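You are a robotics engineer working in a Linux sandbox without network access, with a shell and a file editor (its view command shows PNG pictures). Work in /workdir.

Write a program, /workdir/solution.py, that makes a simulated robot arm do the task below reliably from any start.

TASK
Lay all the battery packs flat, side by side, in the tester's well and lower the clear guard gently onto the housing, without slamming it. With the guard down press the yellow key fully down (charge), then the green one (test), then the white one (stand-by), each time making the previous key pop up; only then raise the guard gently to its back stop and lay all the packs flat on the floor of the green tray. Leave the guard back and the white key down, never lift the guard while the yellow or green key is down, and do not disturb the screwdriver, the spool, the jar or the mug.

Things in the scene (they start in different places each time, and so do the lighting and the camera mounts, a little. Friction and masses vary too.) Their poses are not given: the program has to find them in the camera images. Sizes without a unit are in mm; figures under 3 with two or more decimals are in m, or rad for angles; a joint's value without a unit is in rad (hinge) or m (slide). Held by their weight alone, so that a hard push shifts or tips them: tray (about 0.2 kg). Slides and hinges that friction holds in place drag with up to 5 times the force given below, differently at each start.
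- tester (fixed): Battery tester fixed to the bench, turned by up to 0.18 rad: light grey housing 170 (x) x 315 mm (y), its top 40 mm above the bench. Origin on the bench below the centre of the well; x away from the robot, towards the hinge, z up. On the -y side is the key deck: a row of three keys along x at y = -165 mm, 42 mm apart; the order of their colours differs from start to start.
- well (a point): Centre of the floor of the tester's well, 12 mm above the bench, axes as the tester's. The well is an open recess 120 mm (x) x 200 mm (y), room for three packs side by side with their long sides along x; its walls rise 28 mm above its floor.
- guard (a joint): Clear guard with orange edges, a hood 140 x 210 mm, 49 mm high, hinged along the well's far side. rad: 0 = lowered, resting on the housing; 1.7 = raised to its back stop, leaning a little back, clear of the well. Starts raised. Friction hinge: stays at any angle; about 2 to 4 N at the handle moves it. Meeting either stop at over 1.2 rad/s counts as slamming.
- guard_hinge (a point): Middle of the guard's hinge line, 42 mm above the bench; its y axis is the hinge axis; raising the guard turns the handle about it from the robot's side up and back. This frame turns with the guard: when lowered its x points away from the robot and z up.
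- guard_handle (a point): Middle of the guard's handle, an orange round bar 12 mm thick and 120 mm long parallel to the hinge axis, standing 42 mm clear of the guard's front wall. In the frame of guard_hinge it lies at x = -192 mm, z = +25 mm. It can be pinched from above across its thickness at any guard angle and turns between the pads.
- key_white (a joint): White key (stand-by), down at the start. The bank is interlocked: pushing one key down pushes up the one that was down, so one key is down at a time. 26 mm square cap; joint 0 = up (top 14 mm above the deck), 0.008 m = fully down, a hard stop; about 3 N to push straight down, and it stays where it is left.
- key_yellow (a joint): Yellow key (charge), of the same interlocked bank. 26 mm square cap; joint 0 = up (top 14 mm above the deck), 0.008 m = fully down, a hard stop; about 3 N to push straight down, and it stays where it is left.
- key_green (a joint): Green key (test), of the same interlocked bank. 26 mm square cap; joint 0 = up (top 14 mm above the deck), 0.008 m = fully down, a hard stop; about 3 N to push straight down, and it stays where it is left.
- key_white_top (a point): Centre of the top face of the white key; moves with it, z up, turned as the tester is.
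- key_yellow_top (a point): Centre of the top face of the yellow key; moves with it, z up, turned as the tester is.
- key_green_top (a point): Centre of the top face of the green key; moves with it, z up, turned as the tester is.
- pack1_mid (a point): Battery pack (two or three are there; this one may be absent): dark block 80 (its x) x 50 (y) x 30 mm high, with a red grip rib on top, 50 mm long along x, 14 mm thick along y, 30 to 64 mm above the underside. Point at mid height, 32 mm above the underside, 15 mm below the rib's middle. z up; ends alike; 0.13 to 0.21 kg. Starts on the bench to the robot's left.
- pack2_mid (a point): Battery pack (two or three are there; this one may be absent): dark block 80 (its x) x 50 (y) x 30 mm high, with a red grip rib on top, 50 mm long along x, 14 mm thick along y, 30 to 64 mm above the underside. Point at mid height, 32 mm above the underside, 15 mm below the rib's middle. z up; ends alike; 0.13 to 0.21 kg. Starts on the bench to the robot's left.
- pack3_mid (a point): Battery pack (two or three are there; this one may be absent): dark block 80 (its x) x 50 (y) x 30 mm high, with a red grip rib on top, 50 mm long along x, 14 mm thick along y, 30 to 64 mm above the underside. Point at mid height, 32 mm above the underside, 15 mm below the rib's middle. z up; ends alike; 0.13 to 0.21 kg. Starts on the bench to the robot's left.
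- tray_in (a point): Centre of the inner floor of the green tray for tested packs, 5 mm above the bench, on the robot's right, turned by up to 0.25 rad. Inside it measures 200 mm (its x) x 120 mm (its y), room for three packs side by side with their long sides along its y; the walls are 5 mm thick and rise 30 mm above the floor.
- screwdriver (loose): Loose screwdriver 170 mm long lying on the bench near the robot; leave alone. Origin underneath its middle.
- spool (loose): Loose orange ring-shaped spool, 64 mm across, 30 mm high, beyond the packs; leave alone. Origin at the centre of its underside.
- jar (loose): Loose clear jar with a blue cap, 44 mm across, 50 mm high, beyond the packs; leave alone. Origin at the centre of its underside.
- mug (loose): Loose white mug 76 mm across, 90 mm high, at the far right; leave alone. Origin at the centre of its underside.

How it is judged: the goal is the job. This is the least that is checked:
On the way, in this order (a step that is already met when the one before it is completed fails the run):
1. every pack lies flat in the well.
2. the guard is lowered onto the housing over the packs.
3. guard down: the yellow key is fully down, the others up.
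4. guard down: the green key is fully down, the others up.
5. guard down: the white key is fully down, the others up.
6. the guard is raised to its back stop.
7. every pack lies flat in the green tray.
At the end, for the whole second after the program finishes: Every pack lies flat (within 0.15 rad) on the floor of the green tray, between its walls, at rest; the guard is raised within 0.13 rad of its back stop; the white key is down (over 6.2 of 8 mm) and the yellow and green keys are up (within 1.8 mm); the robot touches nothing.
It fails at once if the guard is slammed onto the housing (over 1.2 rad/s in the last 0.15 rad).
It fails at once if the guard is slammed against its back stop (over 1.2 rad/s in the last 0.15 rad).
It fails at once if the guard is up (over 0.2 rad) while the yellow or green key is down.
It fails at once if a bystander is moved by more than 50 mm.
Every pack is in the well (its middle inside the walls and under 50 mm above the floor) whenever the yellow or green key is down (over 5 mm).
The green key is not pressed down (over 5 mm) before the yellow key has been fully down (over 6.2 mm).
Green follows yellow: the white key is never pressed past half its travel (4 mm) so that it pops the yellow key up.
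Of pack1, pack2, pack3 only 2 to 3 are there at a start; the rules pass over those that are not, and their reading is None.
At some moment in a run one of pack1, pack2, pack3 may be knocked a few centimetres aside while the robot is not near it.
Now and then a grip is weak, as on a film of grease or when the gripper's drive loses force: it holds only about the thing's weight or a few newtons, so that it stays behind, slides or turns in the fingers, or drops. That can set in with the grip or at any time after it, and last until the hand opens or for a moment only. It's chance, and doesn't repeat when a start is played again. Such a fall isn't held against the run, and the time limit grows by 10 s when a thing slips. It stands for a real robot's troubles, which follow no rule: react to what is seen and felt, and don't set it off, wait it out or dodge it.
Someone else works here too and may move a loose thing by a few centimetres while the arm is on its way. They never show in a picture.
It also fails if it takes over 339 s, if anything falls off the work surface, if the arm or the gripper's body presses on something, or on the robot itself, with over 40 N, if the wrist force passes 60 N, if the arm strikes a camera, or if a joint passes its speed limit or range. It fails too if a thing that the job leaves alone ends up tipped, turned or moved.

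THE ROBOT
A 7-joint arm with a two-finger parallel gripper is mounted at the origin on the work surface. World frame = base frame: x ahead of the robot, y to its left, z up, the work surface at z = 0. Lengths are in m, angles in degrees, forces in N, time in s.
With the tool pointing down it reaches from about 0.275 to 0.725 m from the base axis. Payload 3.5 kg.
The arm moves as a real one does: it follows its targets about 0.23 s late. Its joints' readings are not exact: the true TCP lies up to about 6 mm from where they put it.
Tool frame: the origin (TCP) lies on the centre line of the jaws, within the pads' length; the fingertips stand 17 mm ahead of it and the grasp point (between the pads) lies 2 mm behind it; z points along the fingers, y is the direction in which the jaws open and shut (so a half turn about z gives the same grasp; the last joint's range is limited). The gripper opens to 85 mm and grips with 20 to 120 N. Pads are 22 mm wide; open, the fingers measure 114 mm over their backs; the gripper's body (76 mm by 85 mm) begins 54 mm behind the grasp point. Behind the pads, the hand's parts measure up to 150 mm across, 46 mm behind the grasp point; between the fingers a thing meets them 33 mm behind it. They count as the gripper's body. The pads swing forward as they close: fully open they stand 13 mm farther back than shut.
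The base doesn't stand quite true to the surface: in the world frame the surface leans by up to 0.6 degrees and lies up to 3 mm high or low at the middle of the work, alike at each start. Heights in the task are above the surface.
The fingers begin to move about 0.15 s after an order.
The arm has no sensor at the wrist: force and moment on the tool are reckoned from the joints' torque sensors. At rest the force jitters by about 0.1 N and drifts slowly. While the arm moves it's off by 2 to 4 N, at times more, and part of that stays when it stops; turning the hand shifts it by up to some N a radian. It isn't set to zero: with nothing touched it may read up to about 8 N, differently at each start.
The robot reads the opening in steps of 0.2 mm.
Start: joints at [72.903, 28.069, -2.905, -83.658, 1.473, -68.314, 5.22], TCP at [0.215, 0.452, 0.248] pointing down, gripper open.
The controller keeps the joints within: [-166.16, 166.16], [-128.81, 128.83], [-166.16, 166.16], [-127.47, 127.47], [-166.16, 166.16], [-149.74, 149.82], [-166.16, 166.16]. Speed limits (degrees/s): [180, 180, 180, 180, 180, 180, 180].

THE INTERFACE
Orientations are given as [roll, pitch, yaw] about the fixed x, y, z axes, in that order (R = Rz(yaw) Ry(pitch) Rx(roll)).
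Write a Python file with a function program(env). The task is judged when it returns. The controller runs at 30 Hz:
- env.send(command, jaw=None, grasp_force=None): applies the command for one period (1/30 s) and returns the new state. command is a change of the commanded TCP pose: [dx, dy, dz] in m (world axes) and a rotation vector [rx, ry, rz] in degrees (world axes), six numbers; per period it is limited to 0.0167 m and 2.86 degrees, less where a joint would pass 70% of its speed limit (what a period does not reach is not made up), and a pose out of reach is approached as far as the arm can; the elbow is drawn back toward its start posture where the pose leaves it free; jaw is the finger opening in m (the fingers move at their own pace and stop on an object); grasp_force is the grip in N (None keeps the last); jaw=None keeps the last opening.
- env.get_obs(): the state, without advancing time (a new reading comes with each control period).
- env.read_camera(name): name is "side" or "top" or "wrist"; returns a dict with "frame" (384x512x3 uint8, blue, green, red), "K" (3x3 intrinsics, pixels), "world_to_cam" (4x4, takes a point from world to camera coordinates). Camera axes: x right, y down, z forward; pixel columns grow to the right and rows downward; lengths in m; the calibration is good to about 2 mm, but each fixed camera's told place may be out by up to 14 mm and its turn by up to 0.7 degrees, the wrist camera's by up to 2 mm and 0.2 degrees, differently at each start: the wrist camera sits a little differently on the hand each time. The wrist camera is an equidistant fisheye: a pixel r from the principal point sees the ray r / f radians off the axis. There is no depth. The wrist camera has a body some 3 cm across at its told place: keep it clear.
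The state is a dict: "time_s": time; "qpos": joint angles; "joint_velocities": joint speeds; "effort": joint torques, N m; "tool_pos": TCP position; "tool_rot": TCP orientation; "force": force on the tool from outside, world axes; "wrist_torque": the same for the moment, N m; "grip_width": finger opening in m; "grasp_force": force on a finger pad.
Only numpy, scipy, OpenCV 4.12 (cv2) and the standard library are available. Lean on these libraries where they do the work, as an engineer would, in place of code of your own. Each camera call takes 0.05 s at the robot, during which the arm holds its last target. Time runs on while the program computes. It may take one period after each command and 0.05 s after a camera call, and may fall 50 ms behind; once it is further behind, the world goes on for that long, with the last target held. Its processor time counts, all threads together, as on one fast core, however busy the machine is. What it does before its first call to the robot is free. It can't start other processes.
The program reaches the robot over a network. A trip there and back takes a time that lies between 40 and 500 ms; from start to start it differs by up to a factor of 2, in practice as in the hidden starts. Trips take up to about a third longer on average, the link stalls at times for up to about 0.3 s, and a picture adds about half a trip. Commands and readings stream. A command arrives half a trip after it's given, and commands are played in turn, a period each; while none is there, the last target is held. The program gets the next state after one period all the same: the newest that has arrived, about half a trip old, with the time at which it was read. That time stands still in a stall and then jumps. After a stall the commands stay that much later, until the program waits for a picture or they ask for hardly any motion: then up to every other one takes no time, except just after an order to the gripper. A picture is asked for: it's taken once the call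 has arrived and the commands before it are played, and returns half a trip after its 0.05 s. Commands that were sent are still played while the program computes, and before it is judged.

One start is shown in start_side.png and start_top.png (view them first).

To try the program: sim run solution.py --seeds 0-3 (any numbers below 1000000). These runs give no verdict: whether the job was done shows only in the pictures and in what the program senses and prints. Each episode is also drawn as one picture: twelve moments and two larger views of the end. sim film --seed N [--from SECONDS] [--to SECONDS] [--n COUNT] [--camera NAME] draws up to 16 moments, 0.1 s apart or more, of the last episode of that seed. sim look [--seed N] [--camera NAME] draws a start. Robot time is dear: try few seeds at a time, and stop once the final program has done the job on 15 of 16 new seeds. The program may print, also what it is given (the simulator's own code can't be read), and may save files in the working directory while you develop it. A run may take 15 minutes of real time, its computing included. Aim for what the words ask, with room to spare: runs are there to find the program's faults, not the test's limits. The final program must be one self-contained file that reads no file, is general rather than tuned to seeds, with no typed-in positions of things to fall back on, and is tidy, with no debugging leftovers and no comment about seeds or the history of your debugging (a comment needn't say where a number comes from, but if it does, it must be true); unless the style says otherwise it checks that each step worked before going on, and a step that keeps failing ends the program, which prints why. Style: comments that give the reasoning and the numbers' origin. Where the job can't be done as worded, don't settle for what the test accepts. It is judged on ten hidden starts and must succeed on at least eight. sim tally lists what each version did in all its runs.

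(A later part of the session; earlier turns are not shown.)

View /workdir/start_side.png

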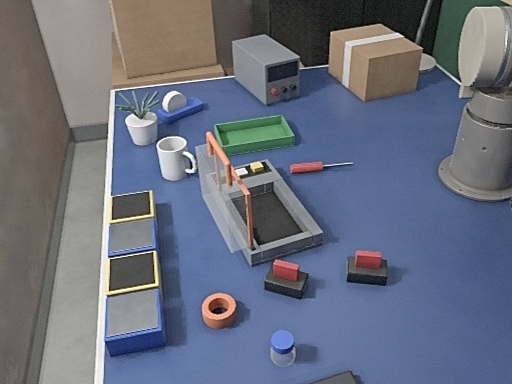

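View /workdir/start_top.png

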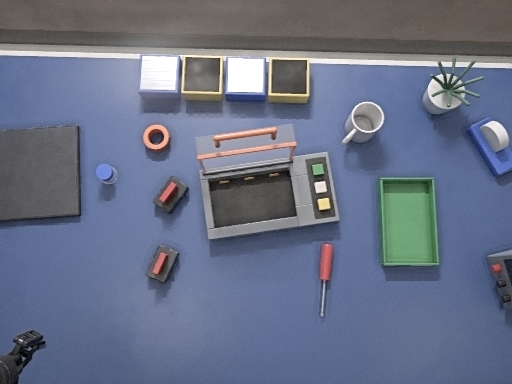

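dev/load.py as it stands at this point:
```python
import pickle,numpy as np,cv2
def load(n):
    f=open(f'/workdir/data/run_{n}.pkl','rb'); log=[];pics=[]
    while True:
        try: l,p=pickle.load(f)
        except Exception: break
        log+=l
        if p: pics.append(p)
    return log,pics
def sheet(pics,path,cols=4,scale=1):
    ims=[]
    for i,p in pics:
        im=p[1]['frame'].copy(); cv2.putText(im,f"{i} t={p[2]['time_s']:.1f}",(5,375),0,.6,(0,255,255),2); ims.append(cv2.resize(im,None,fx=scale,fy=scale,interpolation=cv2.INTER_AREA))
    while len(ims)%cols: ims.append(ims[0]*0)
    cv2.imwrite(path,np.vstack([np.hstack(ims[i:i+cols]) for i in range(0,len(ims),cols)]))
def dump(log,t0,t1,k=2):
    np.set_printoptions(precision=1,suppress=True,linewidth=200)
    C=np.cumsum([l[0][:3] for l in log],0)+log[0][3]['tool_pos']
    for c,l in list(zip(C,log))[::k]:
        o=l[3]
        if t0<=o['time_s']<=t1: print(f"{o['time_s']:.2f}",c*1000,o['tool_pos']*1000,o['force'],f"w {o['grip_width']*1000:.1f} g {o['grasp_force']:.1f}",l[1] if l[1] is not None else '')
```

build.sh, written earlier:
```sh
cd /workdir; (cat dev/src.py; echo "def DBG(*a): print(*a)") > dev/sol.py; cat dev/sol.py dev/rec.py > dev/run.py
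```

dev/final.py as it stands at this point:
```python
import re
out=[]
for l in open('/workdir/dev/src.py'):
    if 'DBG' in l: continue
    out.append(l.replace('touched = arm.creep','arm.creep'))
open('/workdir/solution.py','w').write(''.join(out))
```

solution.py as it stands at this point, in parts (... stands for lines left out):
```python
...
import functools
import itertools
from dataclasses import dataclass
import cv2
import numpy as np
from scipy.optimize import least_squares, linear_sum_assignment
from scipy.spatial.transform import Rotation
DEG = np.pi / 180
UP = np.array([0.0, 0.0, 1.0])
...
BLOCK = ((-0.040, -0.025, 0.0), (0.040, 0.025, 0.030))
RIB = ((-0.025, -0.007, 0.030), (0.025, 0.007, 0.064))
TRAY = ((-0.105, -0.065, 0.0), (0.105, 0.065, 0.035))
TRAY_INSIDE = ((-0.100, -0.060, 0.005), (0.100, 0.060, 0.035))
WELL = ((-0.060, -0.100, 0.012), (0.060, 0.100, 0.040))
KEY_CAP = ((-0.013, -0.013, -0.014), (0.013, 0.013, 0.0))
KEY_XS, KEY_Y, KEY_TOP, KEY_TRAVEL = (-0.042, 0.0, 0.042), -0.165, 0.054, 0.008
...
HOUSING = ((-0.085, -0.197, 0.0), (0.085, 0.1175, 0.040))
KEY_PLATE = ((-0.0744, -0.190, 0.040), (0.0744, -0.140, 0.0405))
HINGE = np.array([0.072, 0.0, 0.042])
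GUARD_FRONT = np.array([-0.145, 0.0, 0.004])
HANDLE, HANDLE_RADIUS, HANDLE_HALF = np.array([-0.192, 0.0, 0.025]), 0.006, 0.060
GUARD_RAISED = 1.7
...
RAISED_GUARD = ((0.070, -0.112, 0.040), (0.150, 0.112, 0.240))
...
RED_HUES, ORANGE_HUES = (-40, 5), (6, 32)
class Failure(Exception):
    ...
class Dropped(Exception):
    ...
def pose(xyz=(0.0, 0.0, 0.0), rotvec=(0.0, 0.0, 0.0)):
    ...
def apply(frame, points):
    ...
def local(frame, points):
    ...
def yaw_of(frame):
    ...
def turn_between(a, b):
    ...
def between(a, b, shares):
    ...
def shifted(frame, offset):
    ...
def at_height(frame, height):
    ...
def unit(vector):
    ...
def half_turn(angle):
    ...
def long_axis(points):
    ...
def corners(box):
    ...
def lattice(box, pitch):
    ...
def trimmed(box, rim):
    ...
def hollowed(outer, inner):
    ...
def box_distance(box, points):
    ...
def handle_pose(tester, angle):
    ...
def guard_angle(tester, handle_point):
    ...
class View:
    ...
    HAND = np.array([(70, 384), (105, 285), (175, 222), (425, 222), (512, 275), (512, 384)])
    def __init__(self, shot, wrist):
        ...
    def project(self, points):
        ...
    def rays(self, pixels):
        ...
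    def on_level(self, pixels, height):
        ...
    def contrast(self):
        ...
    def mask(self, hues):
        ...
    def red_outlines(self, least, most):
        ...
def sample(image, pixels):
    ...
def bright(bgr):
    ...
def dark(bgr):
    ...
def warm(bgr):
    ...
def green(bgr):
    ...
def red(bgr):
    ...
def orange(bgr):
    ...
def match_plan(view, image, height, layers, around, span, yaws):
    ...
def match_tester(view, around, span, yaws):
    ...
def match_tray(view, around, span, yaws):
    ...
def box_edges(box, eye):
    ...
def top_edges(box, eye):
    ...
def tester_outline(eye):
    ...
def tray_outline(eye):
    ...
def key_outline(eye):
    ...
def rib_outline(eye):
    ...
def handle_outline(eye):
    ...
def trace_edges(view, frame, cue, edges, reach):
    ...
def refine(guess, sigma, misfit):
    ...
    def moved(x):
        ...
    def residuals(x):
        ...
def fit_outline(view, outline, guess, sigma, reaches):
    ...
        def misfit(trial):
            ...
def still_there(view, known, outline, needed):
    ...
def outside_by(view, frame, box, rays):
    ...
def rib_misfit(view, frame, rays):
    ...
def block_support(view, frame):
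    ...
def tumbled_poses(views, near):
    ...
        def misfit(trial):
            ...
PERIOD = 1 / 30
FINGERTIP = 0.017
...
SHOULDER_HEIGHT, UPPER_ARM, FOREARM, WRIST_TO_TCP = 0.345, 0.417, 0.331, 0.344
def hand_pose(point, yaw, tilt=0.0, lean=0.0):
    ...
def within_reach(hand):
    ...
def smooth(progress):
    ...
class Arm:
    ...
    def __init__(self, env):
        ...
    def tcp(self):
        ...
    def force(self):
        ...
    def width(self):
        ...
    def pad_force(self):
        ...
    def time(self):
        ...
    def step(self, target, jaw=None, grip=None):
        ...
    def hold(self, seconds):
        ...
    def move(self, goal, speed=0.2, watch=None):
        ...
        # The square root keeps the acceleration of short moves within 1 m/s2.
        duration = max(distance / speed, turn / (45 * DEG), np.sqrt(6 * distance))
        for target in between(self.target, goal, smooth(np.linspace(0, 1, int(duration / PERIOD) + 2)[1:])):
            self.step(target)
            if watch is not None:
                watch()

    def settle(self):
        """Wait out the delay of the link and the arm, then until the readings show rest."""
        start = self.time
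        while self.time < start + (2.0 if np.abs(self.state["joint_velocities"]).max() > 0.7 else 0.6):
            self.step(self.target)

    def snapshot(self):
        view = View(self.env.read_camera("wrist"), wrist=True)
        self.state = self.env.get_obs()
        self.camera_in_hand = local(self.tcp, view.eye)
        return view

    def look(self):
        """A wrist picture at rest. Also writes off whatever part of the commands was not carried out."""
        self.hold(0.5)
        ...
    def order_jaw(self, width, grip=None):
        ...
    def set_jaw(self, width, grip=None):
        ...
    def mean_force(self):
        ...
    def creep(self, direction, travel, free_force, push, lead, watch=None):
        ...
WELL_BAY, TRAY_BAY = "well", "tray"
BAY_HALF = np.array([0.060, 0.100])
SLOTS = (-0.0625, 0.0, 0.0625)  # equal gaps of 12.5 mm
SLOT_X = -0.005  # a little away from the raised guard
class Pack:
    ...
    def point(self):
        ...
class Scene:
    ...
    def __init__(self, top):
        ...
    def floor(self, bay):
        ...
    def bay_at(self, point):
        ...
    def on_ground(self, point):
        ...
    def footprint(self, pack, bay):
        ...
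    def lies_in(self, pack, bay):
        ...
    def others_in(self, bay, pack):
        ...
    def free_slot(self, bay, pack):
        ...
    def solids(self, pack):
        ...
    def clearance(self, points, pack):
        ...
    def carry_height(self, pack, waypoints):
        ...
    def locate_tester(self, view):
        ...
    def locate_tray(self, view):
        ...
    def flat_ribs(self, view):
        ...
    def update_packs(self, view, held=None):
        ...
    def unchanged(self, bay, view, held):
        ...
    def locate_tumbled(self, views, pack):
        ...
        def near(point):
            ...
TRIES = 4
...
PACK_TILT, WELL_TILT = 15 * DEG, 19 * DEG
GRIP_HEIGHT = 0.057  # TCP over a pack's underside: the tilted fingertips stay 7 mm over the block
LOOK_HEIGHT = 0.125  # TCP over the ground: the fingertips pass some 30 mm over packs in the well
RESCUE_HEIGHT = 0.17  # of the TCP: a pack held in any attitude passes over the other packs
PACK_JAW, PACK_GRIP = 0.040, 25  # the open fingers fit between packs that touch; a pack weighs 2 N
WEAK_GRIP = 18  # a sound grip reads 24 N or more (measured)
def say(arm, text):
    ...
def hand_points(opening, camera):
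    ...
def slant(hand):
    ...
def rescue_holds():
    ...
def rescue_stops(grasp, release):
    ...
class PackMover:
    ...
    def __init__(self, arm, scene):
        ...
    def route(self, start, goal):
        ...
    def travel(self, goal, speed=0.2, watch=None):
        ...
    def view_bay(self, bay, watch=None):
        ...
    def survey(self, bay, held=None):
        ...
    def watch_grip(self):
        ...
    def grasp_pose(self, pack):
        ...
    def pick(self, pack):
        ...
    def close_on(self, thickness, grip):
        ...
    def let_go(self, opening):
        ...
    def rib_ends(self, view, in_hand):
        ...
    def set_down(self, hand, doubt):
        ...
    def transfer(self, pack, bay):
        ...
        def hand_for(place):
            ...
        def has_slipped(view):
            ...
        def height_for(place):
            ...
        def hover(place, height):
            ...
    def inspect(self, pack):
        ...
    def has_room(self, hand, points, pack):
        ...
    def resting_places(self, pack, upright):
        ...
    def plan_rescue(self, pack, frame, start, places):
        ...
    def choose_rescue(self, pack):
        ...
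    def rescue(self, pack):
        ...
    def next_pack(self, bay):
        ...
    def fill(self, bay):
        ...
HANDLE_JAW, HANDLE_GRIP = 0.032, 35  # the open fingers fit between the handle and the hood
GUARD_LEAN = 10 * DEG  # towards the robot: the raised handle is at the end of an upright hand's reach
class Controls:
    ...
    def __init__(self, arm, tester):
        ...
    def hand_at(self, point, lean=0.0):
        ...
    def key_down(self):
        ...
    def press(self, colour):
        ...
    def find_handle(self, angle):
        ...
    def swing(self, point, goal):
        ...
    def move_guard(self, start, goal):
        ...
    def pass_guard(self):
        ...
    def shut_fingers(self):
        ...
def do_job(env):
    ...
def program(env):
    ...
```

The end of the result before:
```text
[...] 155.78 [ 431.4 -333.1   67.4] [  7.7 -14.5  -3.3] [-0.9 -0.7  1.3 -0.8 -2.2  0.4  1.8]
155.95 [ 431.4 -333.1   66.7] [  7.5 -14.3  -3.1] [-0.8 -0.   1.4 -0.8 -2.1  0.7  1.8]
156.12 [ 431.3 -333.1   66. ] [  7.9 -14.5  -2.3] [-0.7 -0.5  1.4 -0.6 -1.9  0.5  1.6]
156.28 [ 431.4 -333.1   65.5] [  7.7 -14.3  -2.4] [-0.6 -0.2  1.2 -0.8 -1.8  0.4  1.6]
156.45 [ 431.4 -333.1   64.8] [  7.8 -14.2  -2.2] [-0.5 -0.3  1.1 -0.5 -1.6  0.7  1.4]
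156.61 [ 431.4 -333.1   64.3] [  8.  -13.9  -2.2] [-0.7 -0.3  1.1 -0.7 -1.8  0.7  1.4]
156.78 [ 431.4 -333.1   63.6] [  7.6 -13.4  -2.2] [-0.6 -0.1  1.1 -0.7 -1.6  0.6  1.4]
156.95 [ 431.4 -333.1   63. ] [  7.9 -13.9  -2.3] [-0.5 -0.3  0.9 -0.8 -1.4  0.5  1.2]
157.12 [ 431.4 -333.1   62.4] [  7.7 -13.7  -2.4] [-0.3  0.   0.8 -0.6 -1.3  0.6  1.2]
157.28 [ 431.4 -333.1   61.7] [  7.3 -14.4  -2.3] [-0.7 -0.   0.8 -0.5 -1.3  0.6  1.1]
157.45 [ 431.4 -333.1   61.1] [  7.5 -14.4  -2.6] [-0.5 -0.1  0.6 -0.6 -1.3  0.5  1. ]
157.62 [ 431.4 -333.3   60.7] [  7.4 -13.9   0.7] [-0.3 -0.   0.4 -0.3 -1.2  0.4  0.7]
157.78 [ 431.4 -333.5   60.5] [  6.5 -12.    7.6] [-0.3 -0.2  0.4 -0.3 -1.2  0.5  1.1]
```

```bash
cd /workdir && python3 - <<'E'
import sys; sys.path.insert(0,'/workdir/dev')
from load import *
for rid in (87790,2705,65660):
  l,p=load(rid)
  still=[np.abs(x[0]).max()<1e-9 and x[1] is None for x in l]
  i=1;out=[]
  while i<len(l):
    if still[i] and not still[i-1]:
        j=i
        while j<len(l) and still[j]: j+=1
        if j-i>40:
            start=since=l[i-1][3]['time_s']; last=l[i-1][3]['tool_pos']
            for k in range(i,j):
                o=l[k][3]
                if np.linalg.norm(o['tool_pos']-last)>1.5e-4: last,since=o['tool_pos'],o['time_s']
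                if o['time_s']>=max(start+.6,since+.2): break
            out.append(f"{(j-i)/30:.1f}->{(k-i)/30:.1f} rest {np.linalg.norm(l[j-1][3]['tool_pos']-o['tool_pos'])*1000:.2f} dF {np.abs(l[j-1][3]['force']-o['force']).max():.1f}")
        i=j
    i+=1
  print(rid,*out,sep='\n   ')
E
```

```text
87790
   2.2->1.3 rest 0.07 dF 0.2
   2.2->1.2 rest 0.10 dF 0.2
   2.1->1.4 rest 0.04 dF 0.2
   1.5->0.7 rest 0.14 dF 1.9
   1.8->1.8 rest 0.00 dF 0.0
   2.1->1.3 rest 0.08 dF 0.1
   2.2->1.0 rest 0.03 dF 0.2
   2.2->0.9 rest 0.06 dF 0.2
   2.4->1.3 rest 0.03 dF 0.1
2705
   2.2->1.3 rest 0.06 dF 0.1
   1.5->0.9 rest 0.13 dF 1.0
   2.1->1.5 rest 0.07 dF 0.3
   2.2->1.2 rest 0.02 dF 0.1
   2.1->1.1 rest 0.05 dF 0.0
65660
   2.2->1.2 rest 0.11 dF 0.2
   2.2->1.3 rest 0.03 dF 0.1
   2.0->0.7 rest 0.13 dF 1.3
   2.2->1.6 rest 0.03 dF 0.1
   2.2->1.4 rest 0.08 dF 0.2
   2.2->1.0 rest 0.04 dF 0.1
   2.2->1.4 rest 0.02 dF 0.1
```

```bash
cd /workdir && python3 - <<'E'
s=open('dev/src.py').read()
a=s[s.index('    def settle(self):'):s.index('    def snapshot(self):')]
b='''    def settle(self):
        """Wait out the delay of the link and the arm, then, 2 s at most, until the TCP is read to be still."""
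        start = since = self.time
        last = self.tcp[:3, 3]
        while self.time < np.clip(since + 0.2, start + 0.6, start + 2):
            self.step(self.target)
            if np.linalg.norm(self.tcp[:3, 3] - last) > 1.5e-4:
                last, since = self.tcp[:3, 3], self.time

'''
s=s.replace(a,b)
open('dev/src.py','w').write(s)
E
python3 dev/final.py; sh dev/build.sh; python3 -m py_compile solution.py; md5sum solution.py; time sim run solution.py --seeds 200-203 2>&1 | tee dev/out_200.txt
```

```text
eb049972f92ac5dbe5983935b13a3234  solution.py
seed 200: ran (181.19 s, 0.18 s of it while the program computed)
  peaks (forces smoothed over 0.04 s; joint_speed as a share of its limit): {'wrist_N': 29.72, 'joint_speed': 0.27}
  printed:
      32.1 s  laid a pack down: well
      54.7 s  laid a pack down: well
      56.2 s  all 2 packs lie flat in the well
      83.4 s  the guard is down
      95.9 s  the yellow key is down, the others are up
     107.3 s  the green key is down, the others are up
     116.9 s  the white key is down, the others are up
     136.8 s  the guard is at its back stop
     158.7 s  laid a pack down: tray
     178.2 s  laid a pack down: tray
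     179.7 s  all 2 packs lie flat in the tray
     179.7 s  done
seed 201: ran (190.33 s, 0.27 s of it while the program computed)
  peaks (forces smoothed over 0.04 s; joint_speed as a share of its limit): {'wrist_N': 27.14, 'joint_speed': 0.36}; upsets: ['pack2 knocked at 12.9 s']
  printed:
      22.2 s  laid a pack down: well
      38.0 s  laid a pack down: well
      54.6 s  laid a pack down: well
      56.2 s  all 3 packs lie flat in the well
      82.0 s  the guard is down
      94.6 s  the yellow key is down, the others are up
     104.1 s  the green key is down, the others are up
     114.2 s  the white key is down, the others are up
     132.9 s  the guard is at its back stop
     152.5 s  laid a pack down: tray
     169.7 s  laid a pack down: tray
     187.3 s  laid a pack down: tray
     188.9 s  all 3 packs lie flat in the tray
     188.9 s  done
seed 202: ran (197.81 s, 0.27 s of it while the program computed)
  peaks (forces smoothed over 0.04 s; joint_speed as a share of its limit): {'wrist_N': 31.78, 'joint_speed': 0.29}; upsets: ['pack1 knocked at 31.6 s']
  printed:
      21.7 s  laid a pack down: well
      38.5 s  laid a pack down: well
      55.7 s  laid a pack down: well
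      57.6 s  all 3 packs lie flat in the well
      85.2 s  the guard is down
      98.3 s  the yellow key is down, the others are up
     108.7 s  the green key is down, the others are up
     117.5 s  the white key is down, the others are up
     138.3 s  the guard is at its back stop
     158.5 s  laid a pack down: tray
     175.6 s  laid a pack down: tray
     194.8 s  laid a pack down: tray
     196.4 s  all 3 packs lie flat in the tray
     196.4 s  done
seed 203: ran (202.82 s, 0.25 s of it while the program computed)
  peaks (forces smoothed over 0.04 s; joint_speed as a share of its limit): {'wrist_N': 28.35, 'joint_speed': 0.27}; upsets: ['pack1 was moved 23 mm at 6.4 s', 'pack3 knocked at 22.2 s']
  printed:
      20.9 s  laid a pack down: well
      31.0 s  something has moved at the well
      41.4 s  laid a pack down: well
      60.5 s  laid a pack down: well
      62.2 s  all 3 packs lie flat in the well
      88.7 s  the guard is down
     102.0 s  the yellow key is down, the others are up
     111.4 s  the green key is down, the others are up
     121.0 s  the white key is down, the others are up
     141.1 s  the guard is at its back stop
     161.1 s  laid a pack down: tray
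     181.2 s  laid a pack down: tray
     199.8 s  laid a pack down: tray
     201.4 s  all 3 packs lie flat in the tray
     201.4 s  done
seed 200 drawn, picture: /workdir/pics/film_70_200.png
seed 201 drawn, picture: /workdir/pics/film_70_201.png
seed 202 drawn, picture: /workdir/pics/film_70_202.png
seed 203 drawn, picture: /workdir/pics/film_70_203.png
4 run

real	11m26.086s
user	0m0.035s
sys	0m0.021s
```

View /workdir/pics/film_70_200.png

```bash
cd /workdir && sim film --seed 200 --from 3 --to 26 --n 16 --camera wrist; python3 - <<'E'
import cv2,numpy as np
ims=[cv2.imread(f'/workdir/pics/film_70_{s}.png') for s in (201,202,203)]
print(ims[0].shape)
rows=[np.hstack([cv2.resize(im[0:225,0:300],(400,300)),cv2.resize(im[450:675,900:1200],(400,300)),cv2.resize(im[675:,:600],(400,300)),cv2.resize(im[675:,600:],(400,300))]) for im in ims]
cv2.imwrite('/workdir/data/m.png',np.vstack(rows))
E
```

View /workdir/data/m.png

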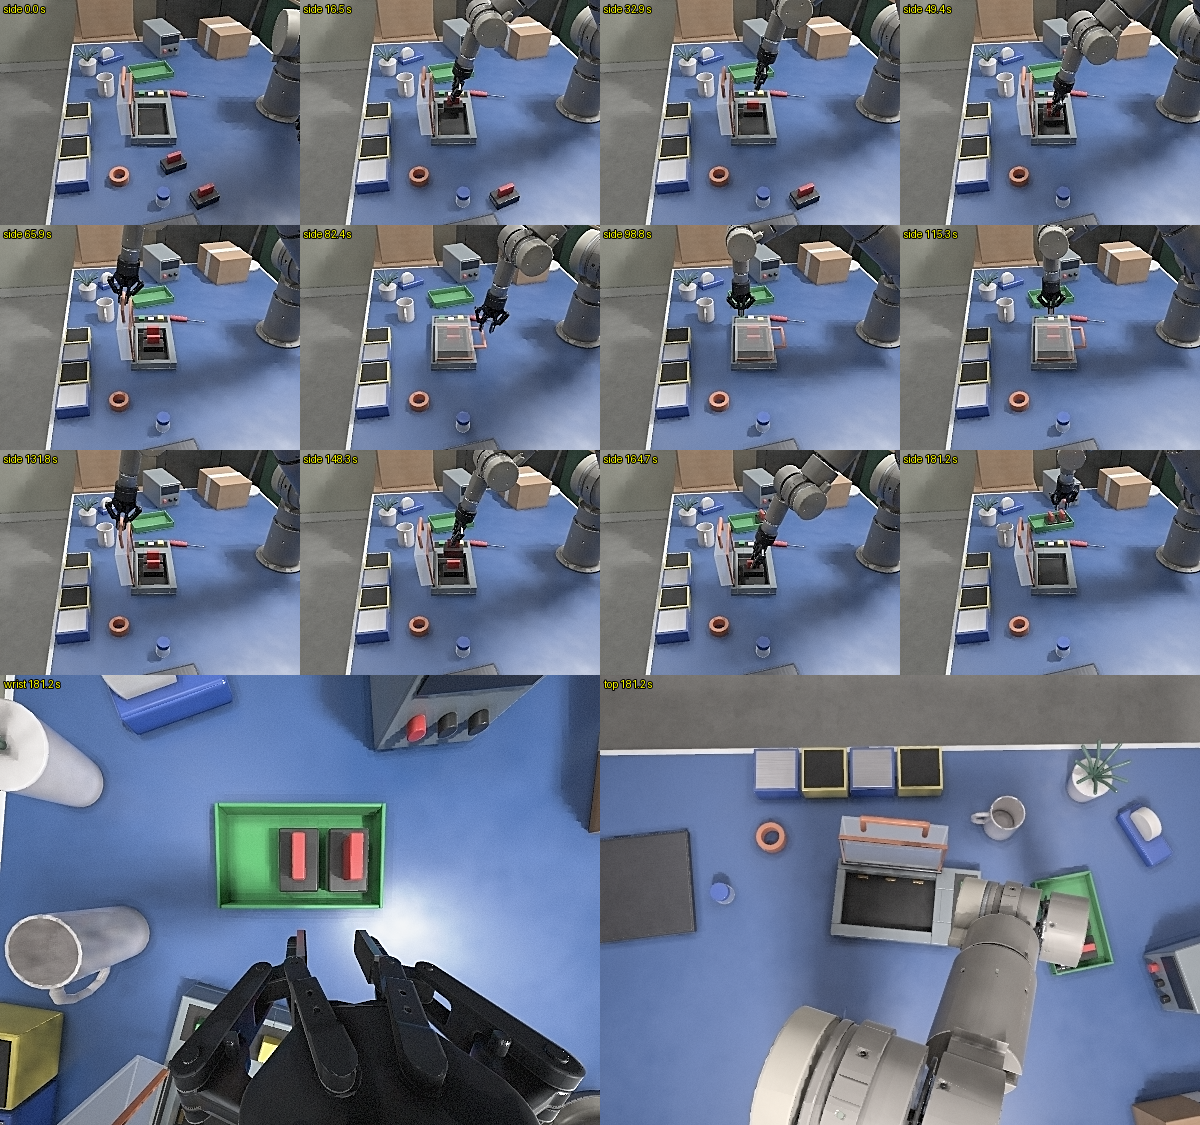

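```text
picture: /workdir/pics/part_0_200.png
(1125, 1200, 3)
```

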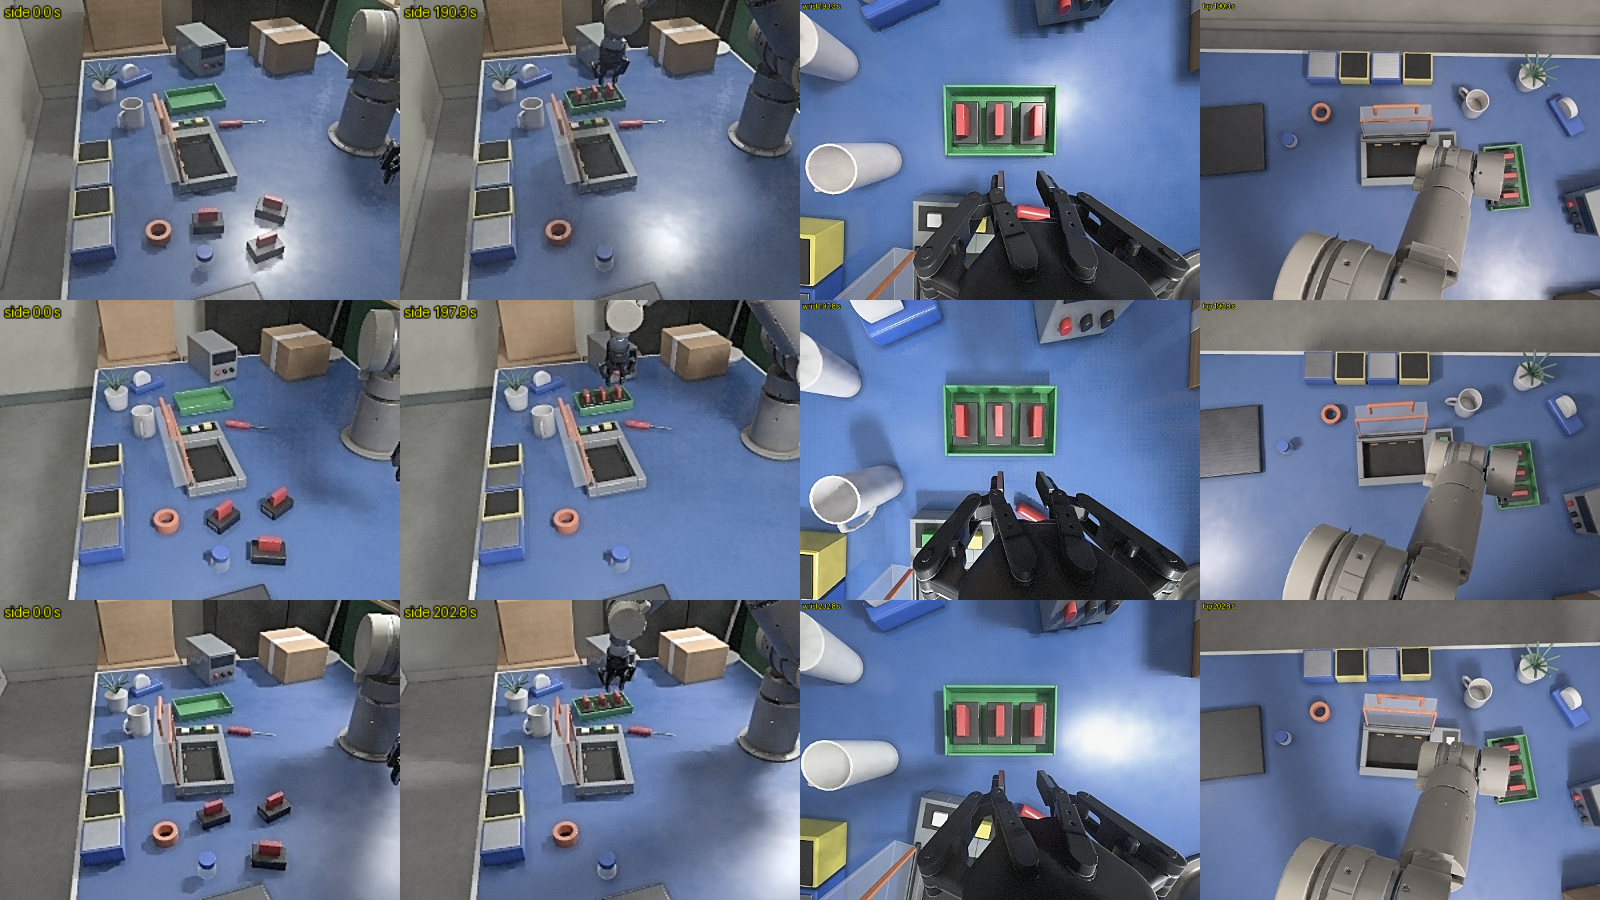

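View /workdir/pics/part_0_200.png

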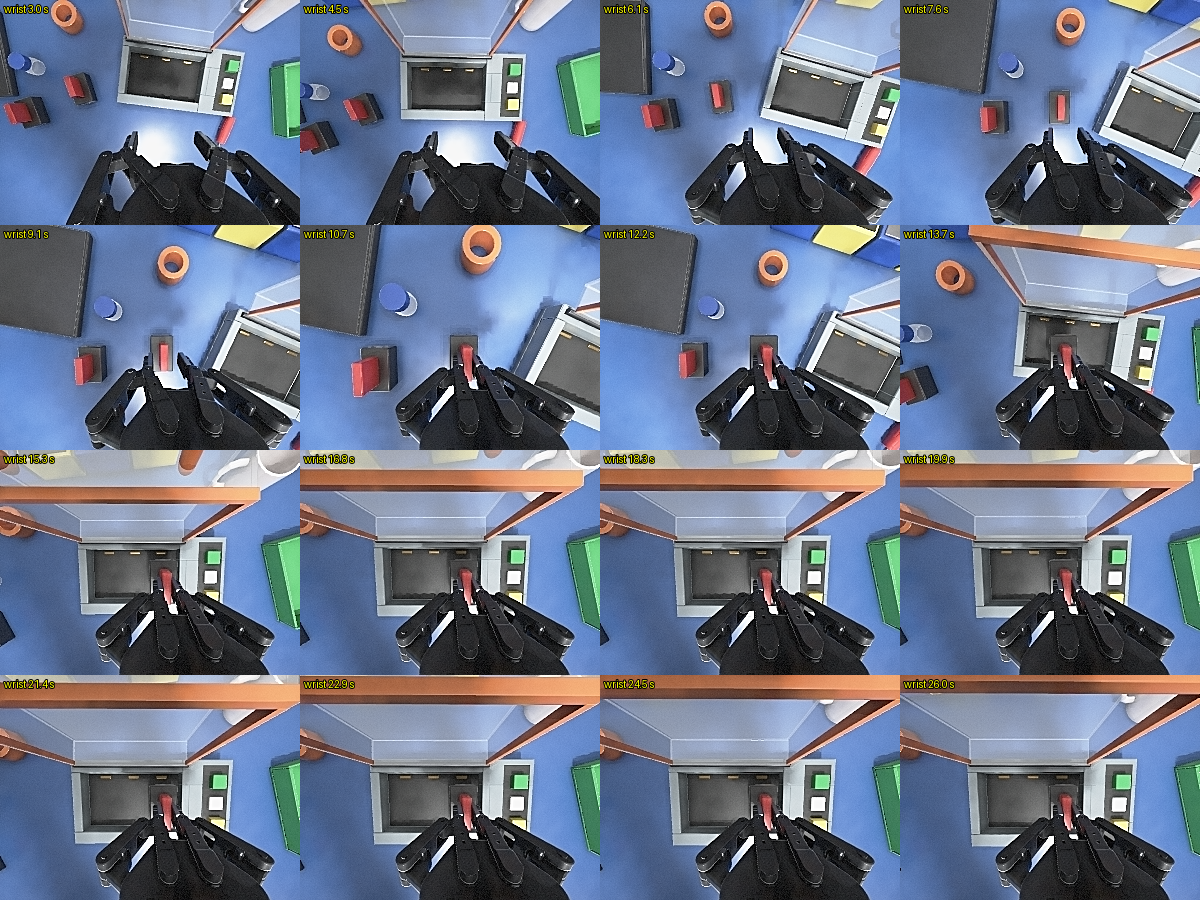

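```bash
cd /workdir && time sim run solution.py --seeds 204-207 2>&1 | tee dev/out_204.txt
```

```text
seed 204: ran (170.82 s, 0.16 s of it while the program computed)
  peaks (forces smoothed over 0.04 s; joint_speed as a share of its limit): {'wrist_N': 31.24, 'joint_speed': 0.26}; upsets: ['pack1 knocked at 28.4 s']
  printed:
      10.7 s  the grip is weak: taking hold afresh
      27.1 s  laid a pack down: well
      38.2 s  something has moved at the well
      49.1 s  laid a pack down: well
      50.7 s  all 2 packs lie flat in the well
      76.8 s  the guard is down
      89.2 s  the yellow key is down, the others are up
      99.4 s  the green key is down, the others are up
     110.1 s  the white key is down, the others are up
     129.8 s  the guard is at its back stop
     149.6 s  laid a pack down: tray
     167.8 s  laid a pack down: tray
     169.4 s  all 2 packs lie flat in the tray
     169.4 s  done
seed 205: ran (174.09 s, 0.24 s of it while the program computed)
  peaks (forces smoothed over 0.04 s; joint_speed as a share of its limit): {'wrist_N': 30.9, 'joint_speed': 0.33}; upsets: ['pack1 was moved 21 mm at 2.0 s', 'pack1 knocked at 12.6 s']
  printed:
      23.1 s  laid a pack down: well
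      40.8 s  laid a pack down: well
      42.4 s  all 2 packs lie flat in the well
      71.4 s  the guard is down
      84.5 s  the yellow key is down, the others are up
      96.5 s  the green key is down, the others are up
     106.9 s  the white key is down, the others are up
     128.2 s  the guard is at its back stop
     151.2 s  laid a pack down: tray
     171.0 s  laid a pack down: tray
     172.6 s  all 2 packs lie flat in the tray
     172.6 s  done
seed 206: ran (220.5 s, 0.25 s of it while the program computed)
  peaks (forces smoothed over 0.04 s; joint_speed as a share of its limit): {'wrist_N': 30.19, 'joint_speed': 0.53}; upsets: ['pack1 was moved 22 mm at 6.5 s', 'pack2 knocked at 66.0 s']
  printed:
      24.6 s  laid a pack down: well
      43.1 s  laid a pack down: well
      62.0 s  laid a pack down: well
      63.8 s  all 3 packs lie flat in the well
      90.8 s  the guard is down
     104.4 s  the yellow key is down, the others are up
     115.4 s  the green key is down, the others are up
     125.2 s  the white key is down, the others are up
     147.4 s  the guard is at its back stop
     175.4 s  laid a pack down: tray
     197.5 s  laid a pack down: tray
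     217.2 s  laid a pack down: tray
     219.0 s  all 3 packs lie flat in the tray
     219.0 s  done
seed 207: ran (172.02 s, 0.19 s of it while the program computed)
  peaks (forces smoothed over 0.04 s; joint_speed as a share of its limit): {'wrist_N': 28.64, 'joint_speed': 0.3}; upsets: ['pack2 was moved 16 mm at 2.1 s', 'pack3 knocked at 47.0 s']
  printed:
      23.8 s  laid a pack down: well
      43.1 s  laid a pack down: well
      44.8 s  all 2 packs lie flat in the well
      72.7 s  the guard is down
      85.8 s  the yellow key is down, the others are up
      97.1 s  the green key is down, the others are up
     107.1 s  the white key is down, the others are up
     127.7 s  the guard is at its back stop
     150.5 s  laid a pack down: tray
     168.9 s  laid a pack down: tray
     170.6 s  all 2 packs lie flat in the tray
     170.6 s  done
seed 204 drawn, picture: /workdir/pics/film_74_204.png
seed 205 drawn, picture: /workdir/pics/film_74_205.png
seed 206 drawn, picture: /workdir/pics/film_74_206.png
seed 207 drawn, picture: /workdir/pics/film_74_207.png
4 run

real	11m31.528s
user	0m0.066s
sys	0m0.015s
```

```bash
cd /workdir && cat > dev/ends.py <<'E'
import cv2,numpy as np,sys,glob
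ims=[cv2.imread(sorted(glob.glob(f'/workdir/pics/film_*_{s}.png'))[-1]) for s in sys.argv[1:]]
R=lambda a:cv2.resize(a,(360,270))
rows=[np.hstack([R(im[0:225,0:300]),R(im[225:450,600:900]),R(im[450:675,900:1200]),R(im[675:,:600]),R(im[675:,600:])]) for im in ims]
cv2.imwrite('/workdir/data/m.png',np.vstack(rows))
E
python3 dev/ends.py 204 205 206 207
```

View /workdir/data/m.png

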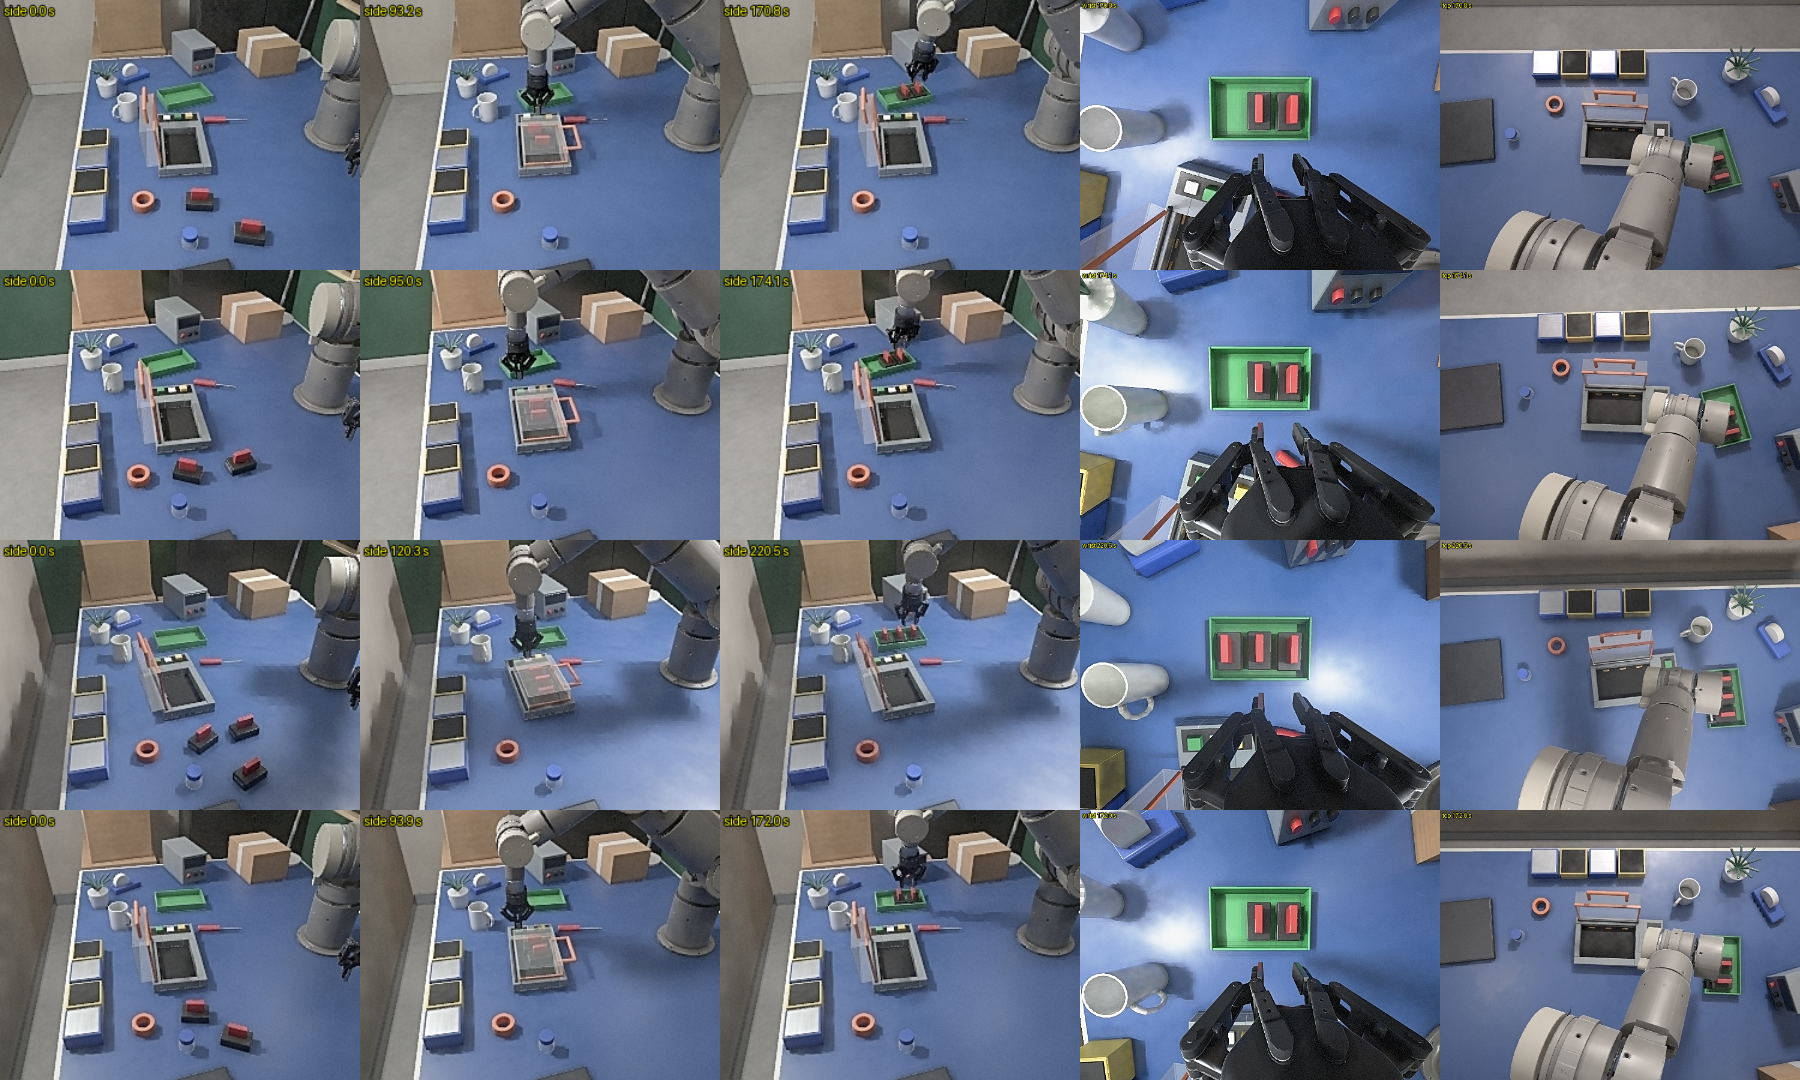

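```bash
cd /workdir && time sim run solution.py --seeds 208-211 2>&1 | tee dev/out_208.txt; python3 dev/ends.py 208 209 210 211
```

View /workdir/data/m.png

```text
seed 208: ran (181.93 s, 0.29 s of it while the program computed)
  peaks (forces smoothed over 0.04 s; joint_speed as a share of its limit): {'wrist_N': 28.4, 'joint_speed': 0.54}; upsets: ['pack1 knocked at 46.0 s']
  printed:
      23.1 s  laid a pack down: well
      42.2 s  laid a pack down: well
      43.8 s  all 2 packs lie flat in the well
      70.1 s  the guard is down
      86.4 s  the yellow key is down, the others are up
      96.3 s  the green key is down, the others are up
     107.5 s  the white key is down, the others are up
     128.9 s  the guard is at its back stop
     155.8 s  laid a pack down: tray
     178.8 s  laid a pack down: tray
     180.5 s  all 2 packs lie flat in the tray
     180.5 s  done
seed 209: ran (142.36 s, 0.11 s of it while the program computed)
  peaks (forces smoothed over 0.04 s; joint_speed as a share of its limit): {'wrist_N': 32.55, 'joint_speed': 0.28}
  printed:
      22.7 s  laid a pack down: well
      29.0 s  the grip is weak: taking hold afresh
      46.9 s  laid a pack down: well
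      64.6 s  laid a pack down: well
      66.5 s  all 3 packs lie flat in the well
      94.0 s  the guard is down
    Stopped: the yellow key does not stay down alone
seed 210: ran (242.28 s, 0.28 s of it while the program computed)
  peaks (forces smoothed over 0.04 s; joint_speed as a share of its limit): {'wrist_N': 26.6, 'joint_speed': 0.37}; upsets: ['pack1 was moved 23 mm at 6.5 s', 'pack2 knocked at 40.7 s']
  printed:
      23.0 s  laid a pack down: well
      39.3 s  laid a pack down: well
      49.6 s  something has moved at the well
      51.7 s  putting the pack back: no room for it
      62.4 s  laid a pack down: bench
      77.3 s  laid a pack down: well
      96.5 s  laid a pack down: well
      98.2 s  all 3 packs lie flat in the well
     125.1 s  the guard is down
     138.8 s  the yellow key is down, the others are up
     148.1 s  the green key is down, the others are up
     158.8 s  the white key is down, the others are up
     180.0 s  the guard is at its back stop
     201.4 s  laid a pack down: tray
     219.4 s  laid a pack down: tray
     239.2 s  laid a pack down: tray
     240.8 s  all 3 packs lie flat in the tray
     240.8 s  done
seed 211: ran (210.72 s, 0.22 s of it while the program computed)
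  peaks (forces smoothed over 0.04 s; joint_speed as a share of its limit): {'wrist_N': 38.25, 'joint_speed': 0.39}; upsets: ['pack1 was moved 22 mm at 6.3 s', 'pack3 knocked at 26.3 s']
  printed:
      11.9 s  the pack has slipped out of the fingers
      30.6 s  laid a pack down: well
      48.2 s  laid a pack down: well
      65.5 s  laid a pack down: well
      67.2 s  all 3 packs lie flat in the well
      92.6 s  the guard is down
     105.6 s  the yellow key is down, the others are up
     114.5 s  the green key is down, the others are up
     125.0 s  the white key is down, the others are up
     146.3 s  the guard is at its back stop
     166.7 s  laid a pack down: tray
     173.0 s  the grip is weak: taking hold afresh
     189.7 s  laid a pack down: tray
     207.7 s  laid a pack down: tray
     209.3 s  all 3 packs lie flat in the tray
     209.3 s  done
seed 208 drawn, picture: /workdir/pics/film_78_208.png
seed 209 drawn, picture: /workdir/pics/film_78_209.png
seed 210 drawn, picture: /workdir/pics/film_78_210.png
seed 211 drawn, picture: /workdir/pics/film_78_211.png
4 run

real	11m31.321s
user	0m0.079s
sys	0m0.022s
```

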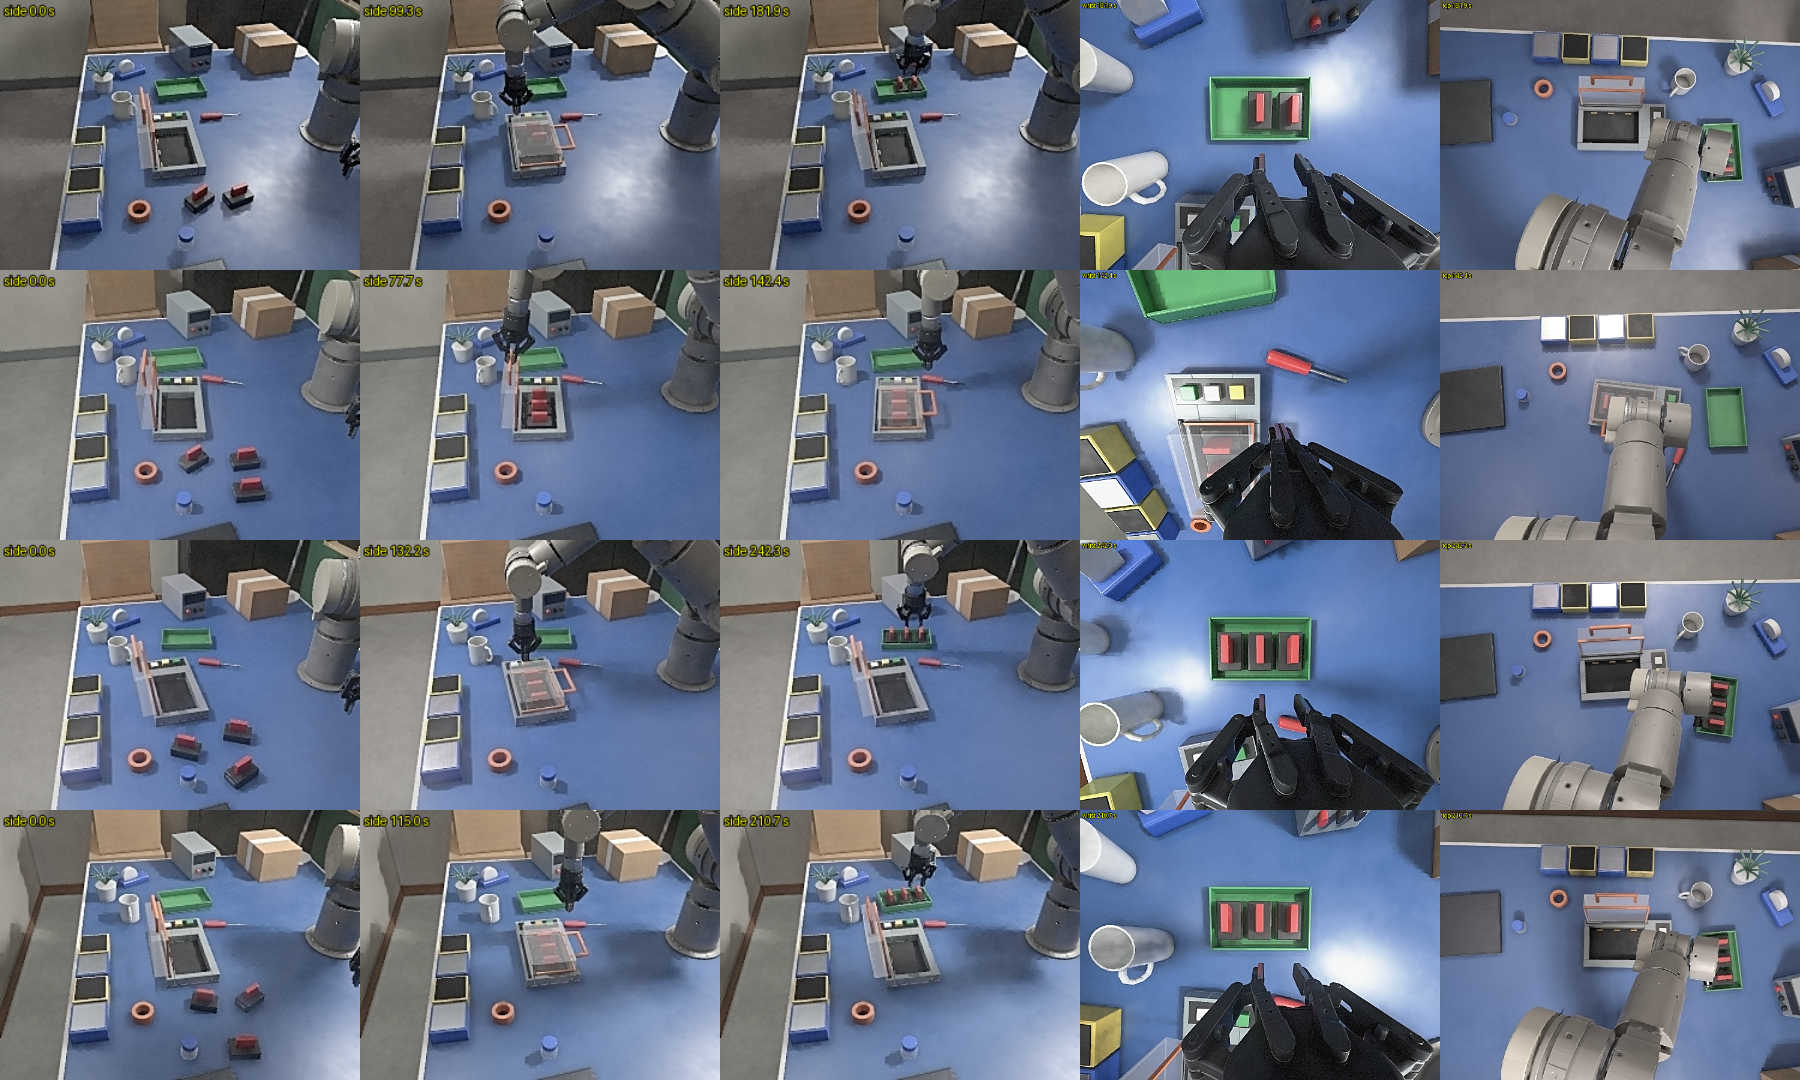

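```bash
cd /workdir && python3 - <<'E'
import cv2
im=cv2.imread('/workdir/pics/film_78_209.png')[675:,:600]
cv2.imwrite('/workdir/data/m.png',cv2.resize(im[150:290,120:330],None,fx=6,fy=6,interpolation=cv2.INTER_CUBIC))
E
grep -n "def key_down" -A36 solution.py | head -5; sim --help 2>&1 | head -30
```

View /workdir/data/m.png

```text
1184:    def key_down(self):
1185-        """The colour of the key that is down with the other two up, or None.
1186-
1187-        The keys are seen at a slant, so that their depth shows. The tester is measured afresh from
1188-        here too, as the joints' errors differ with the hand turned this way.
usage: sim [-h] {run,look,film,tally} ...

positional arguments:
  {run,look,film,tally}

options:
  -h, --help            show this help message and exit
```

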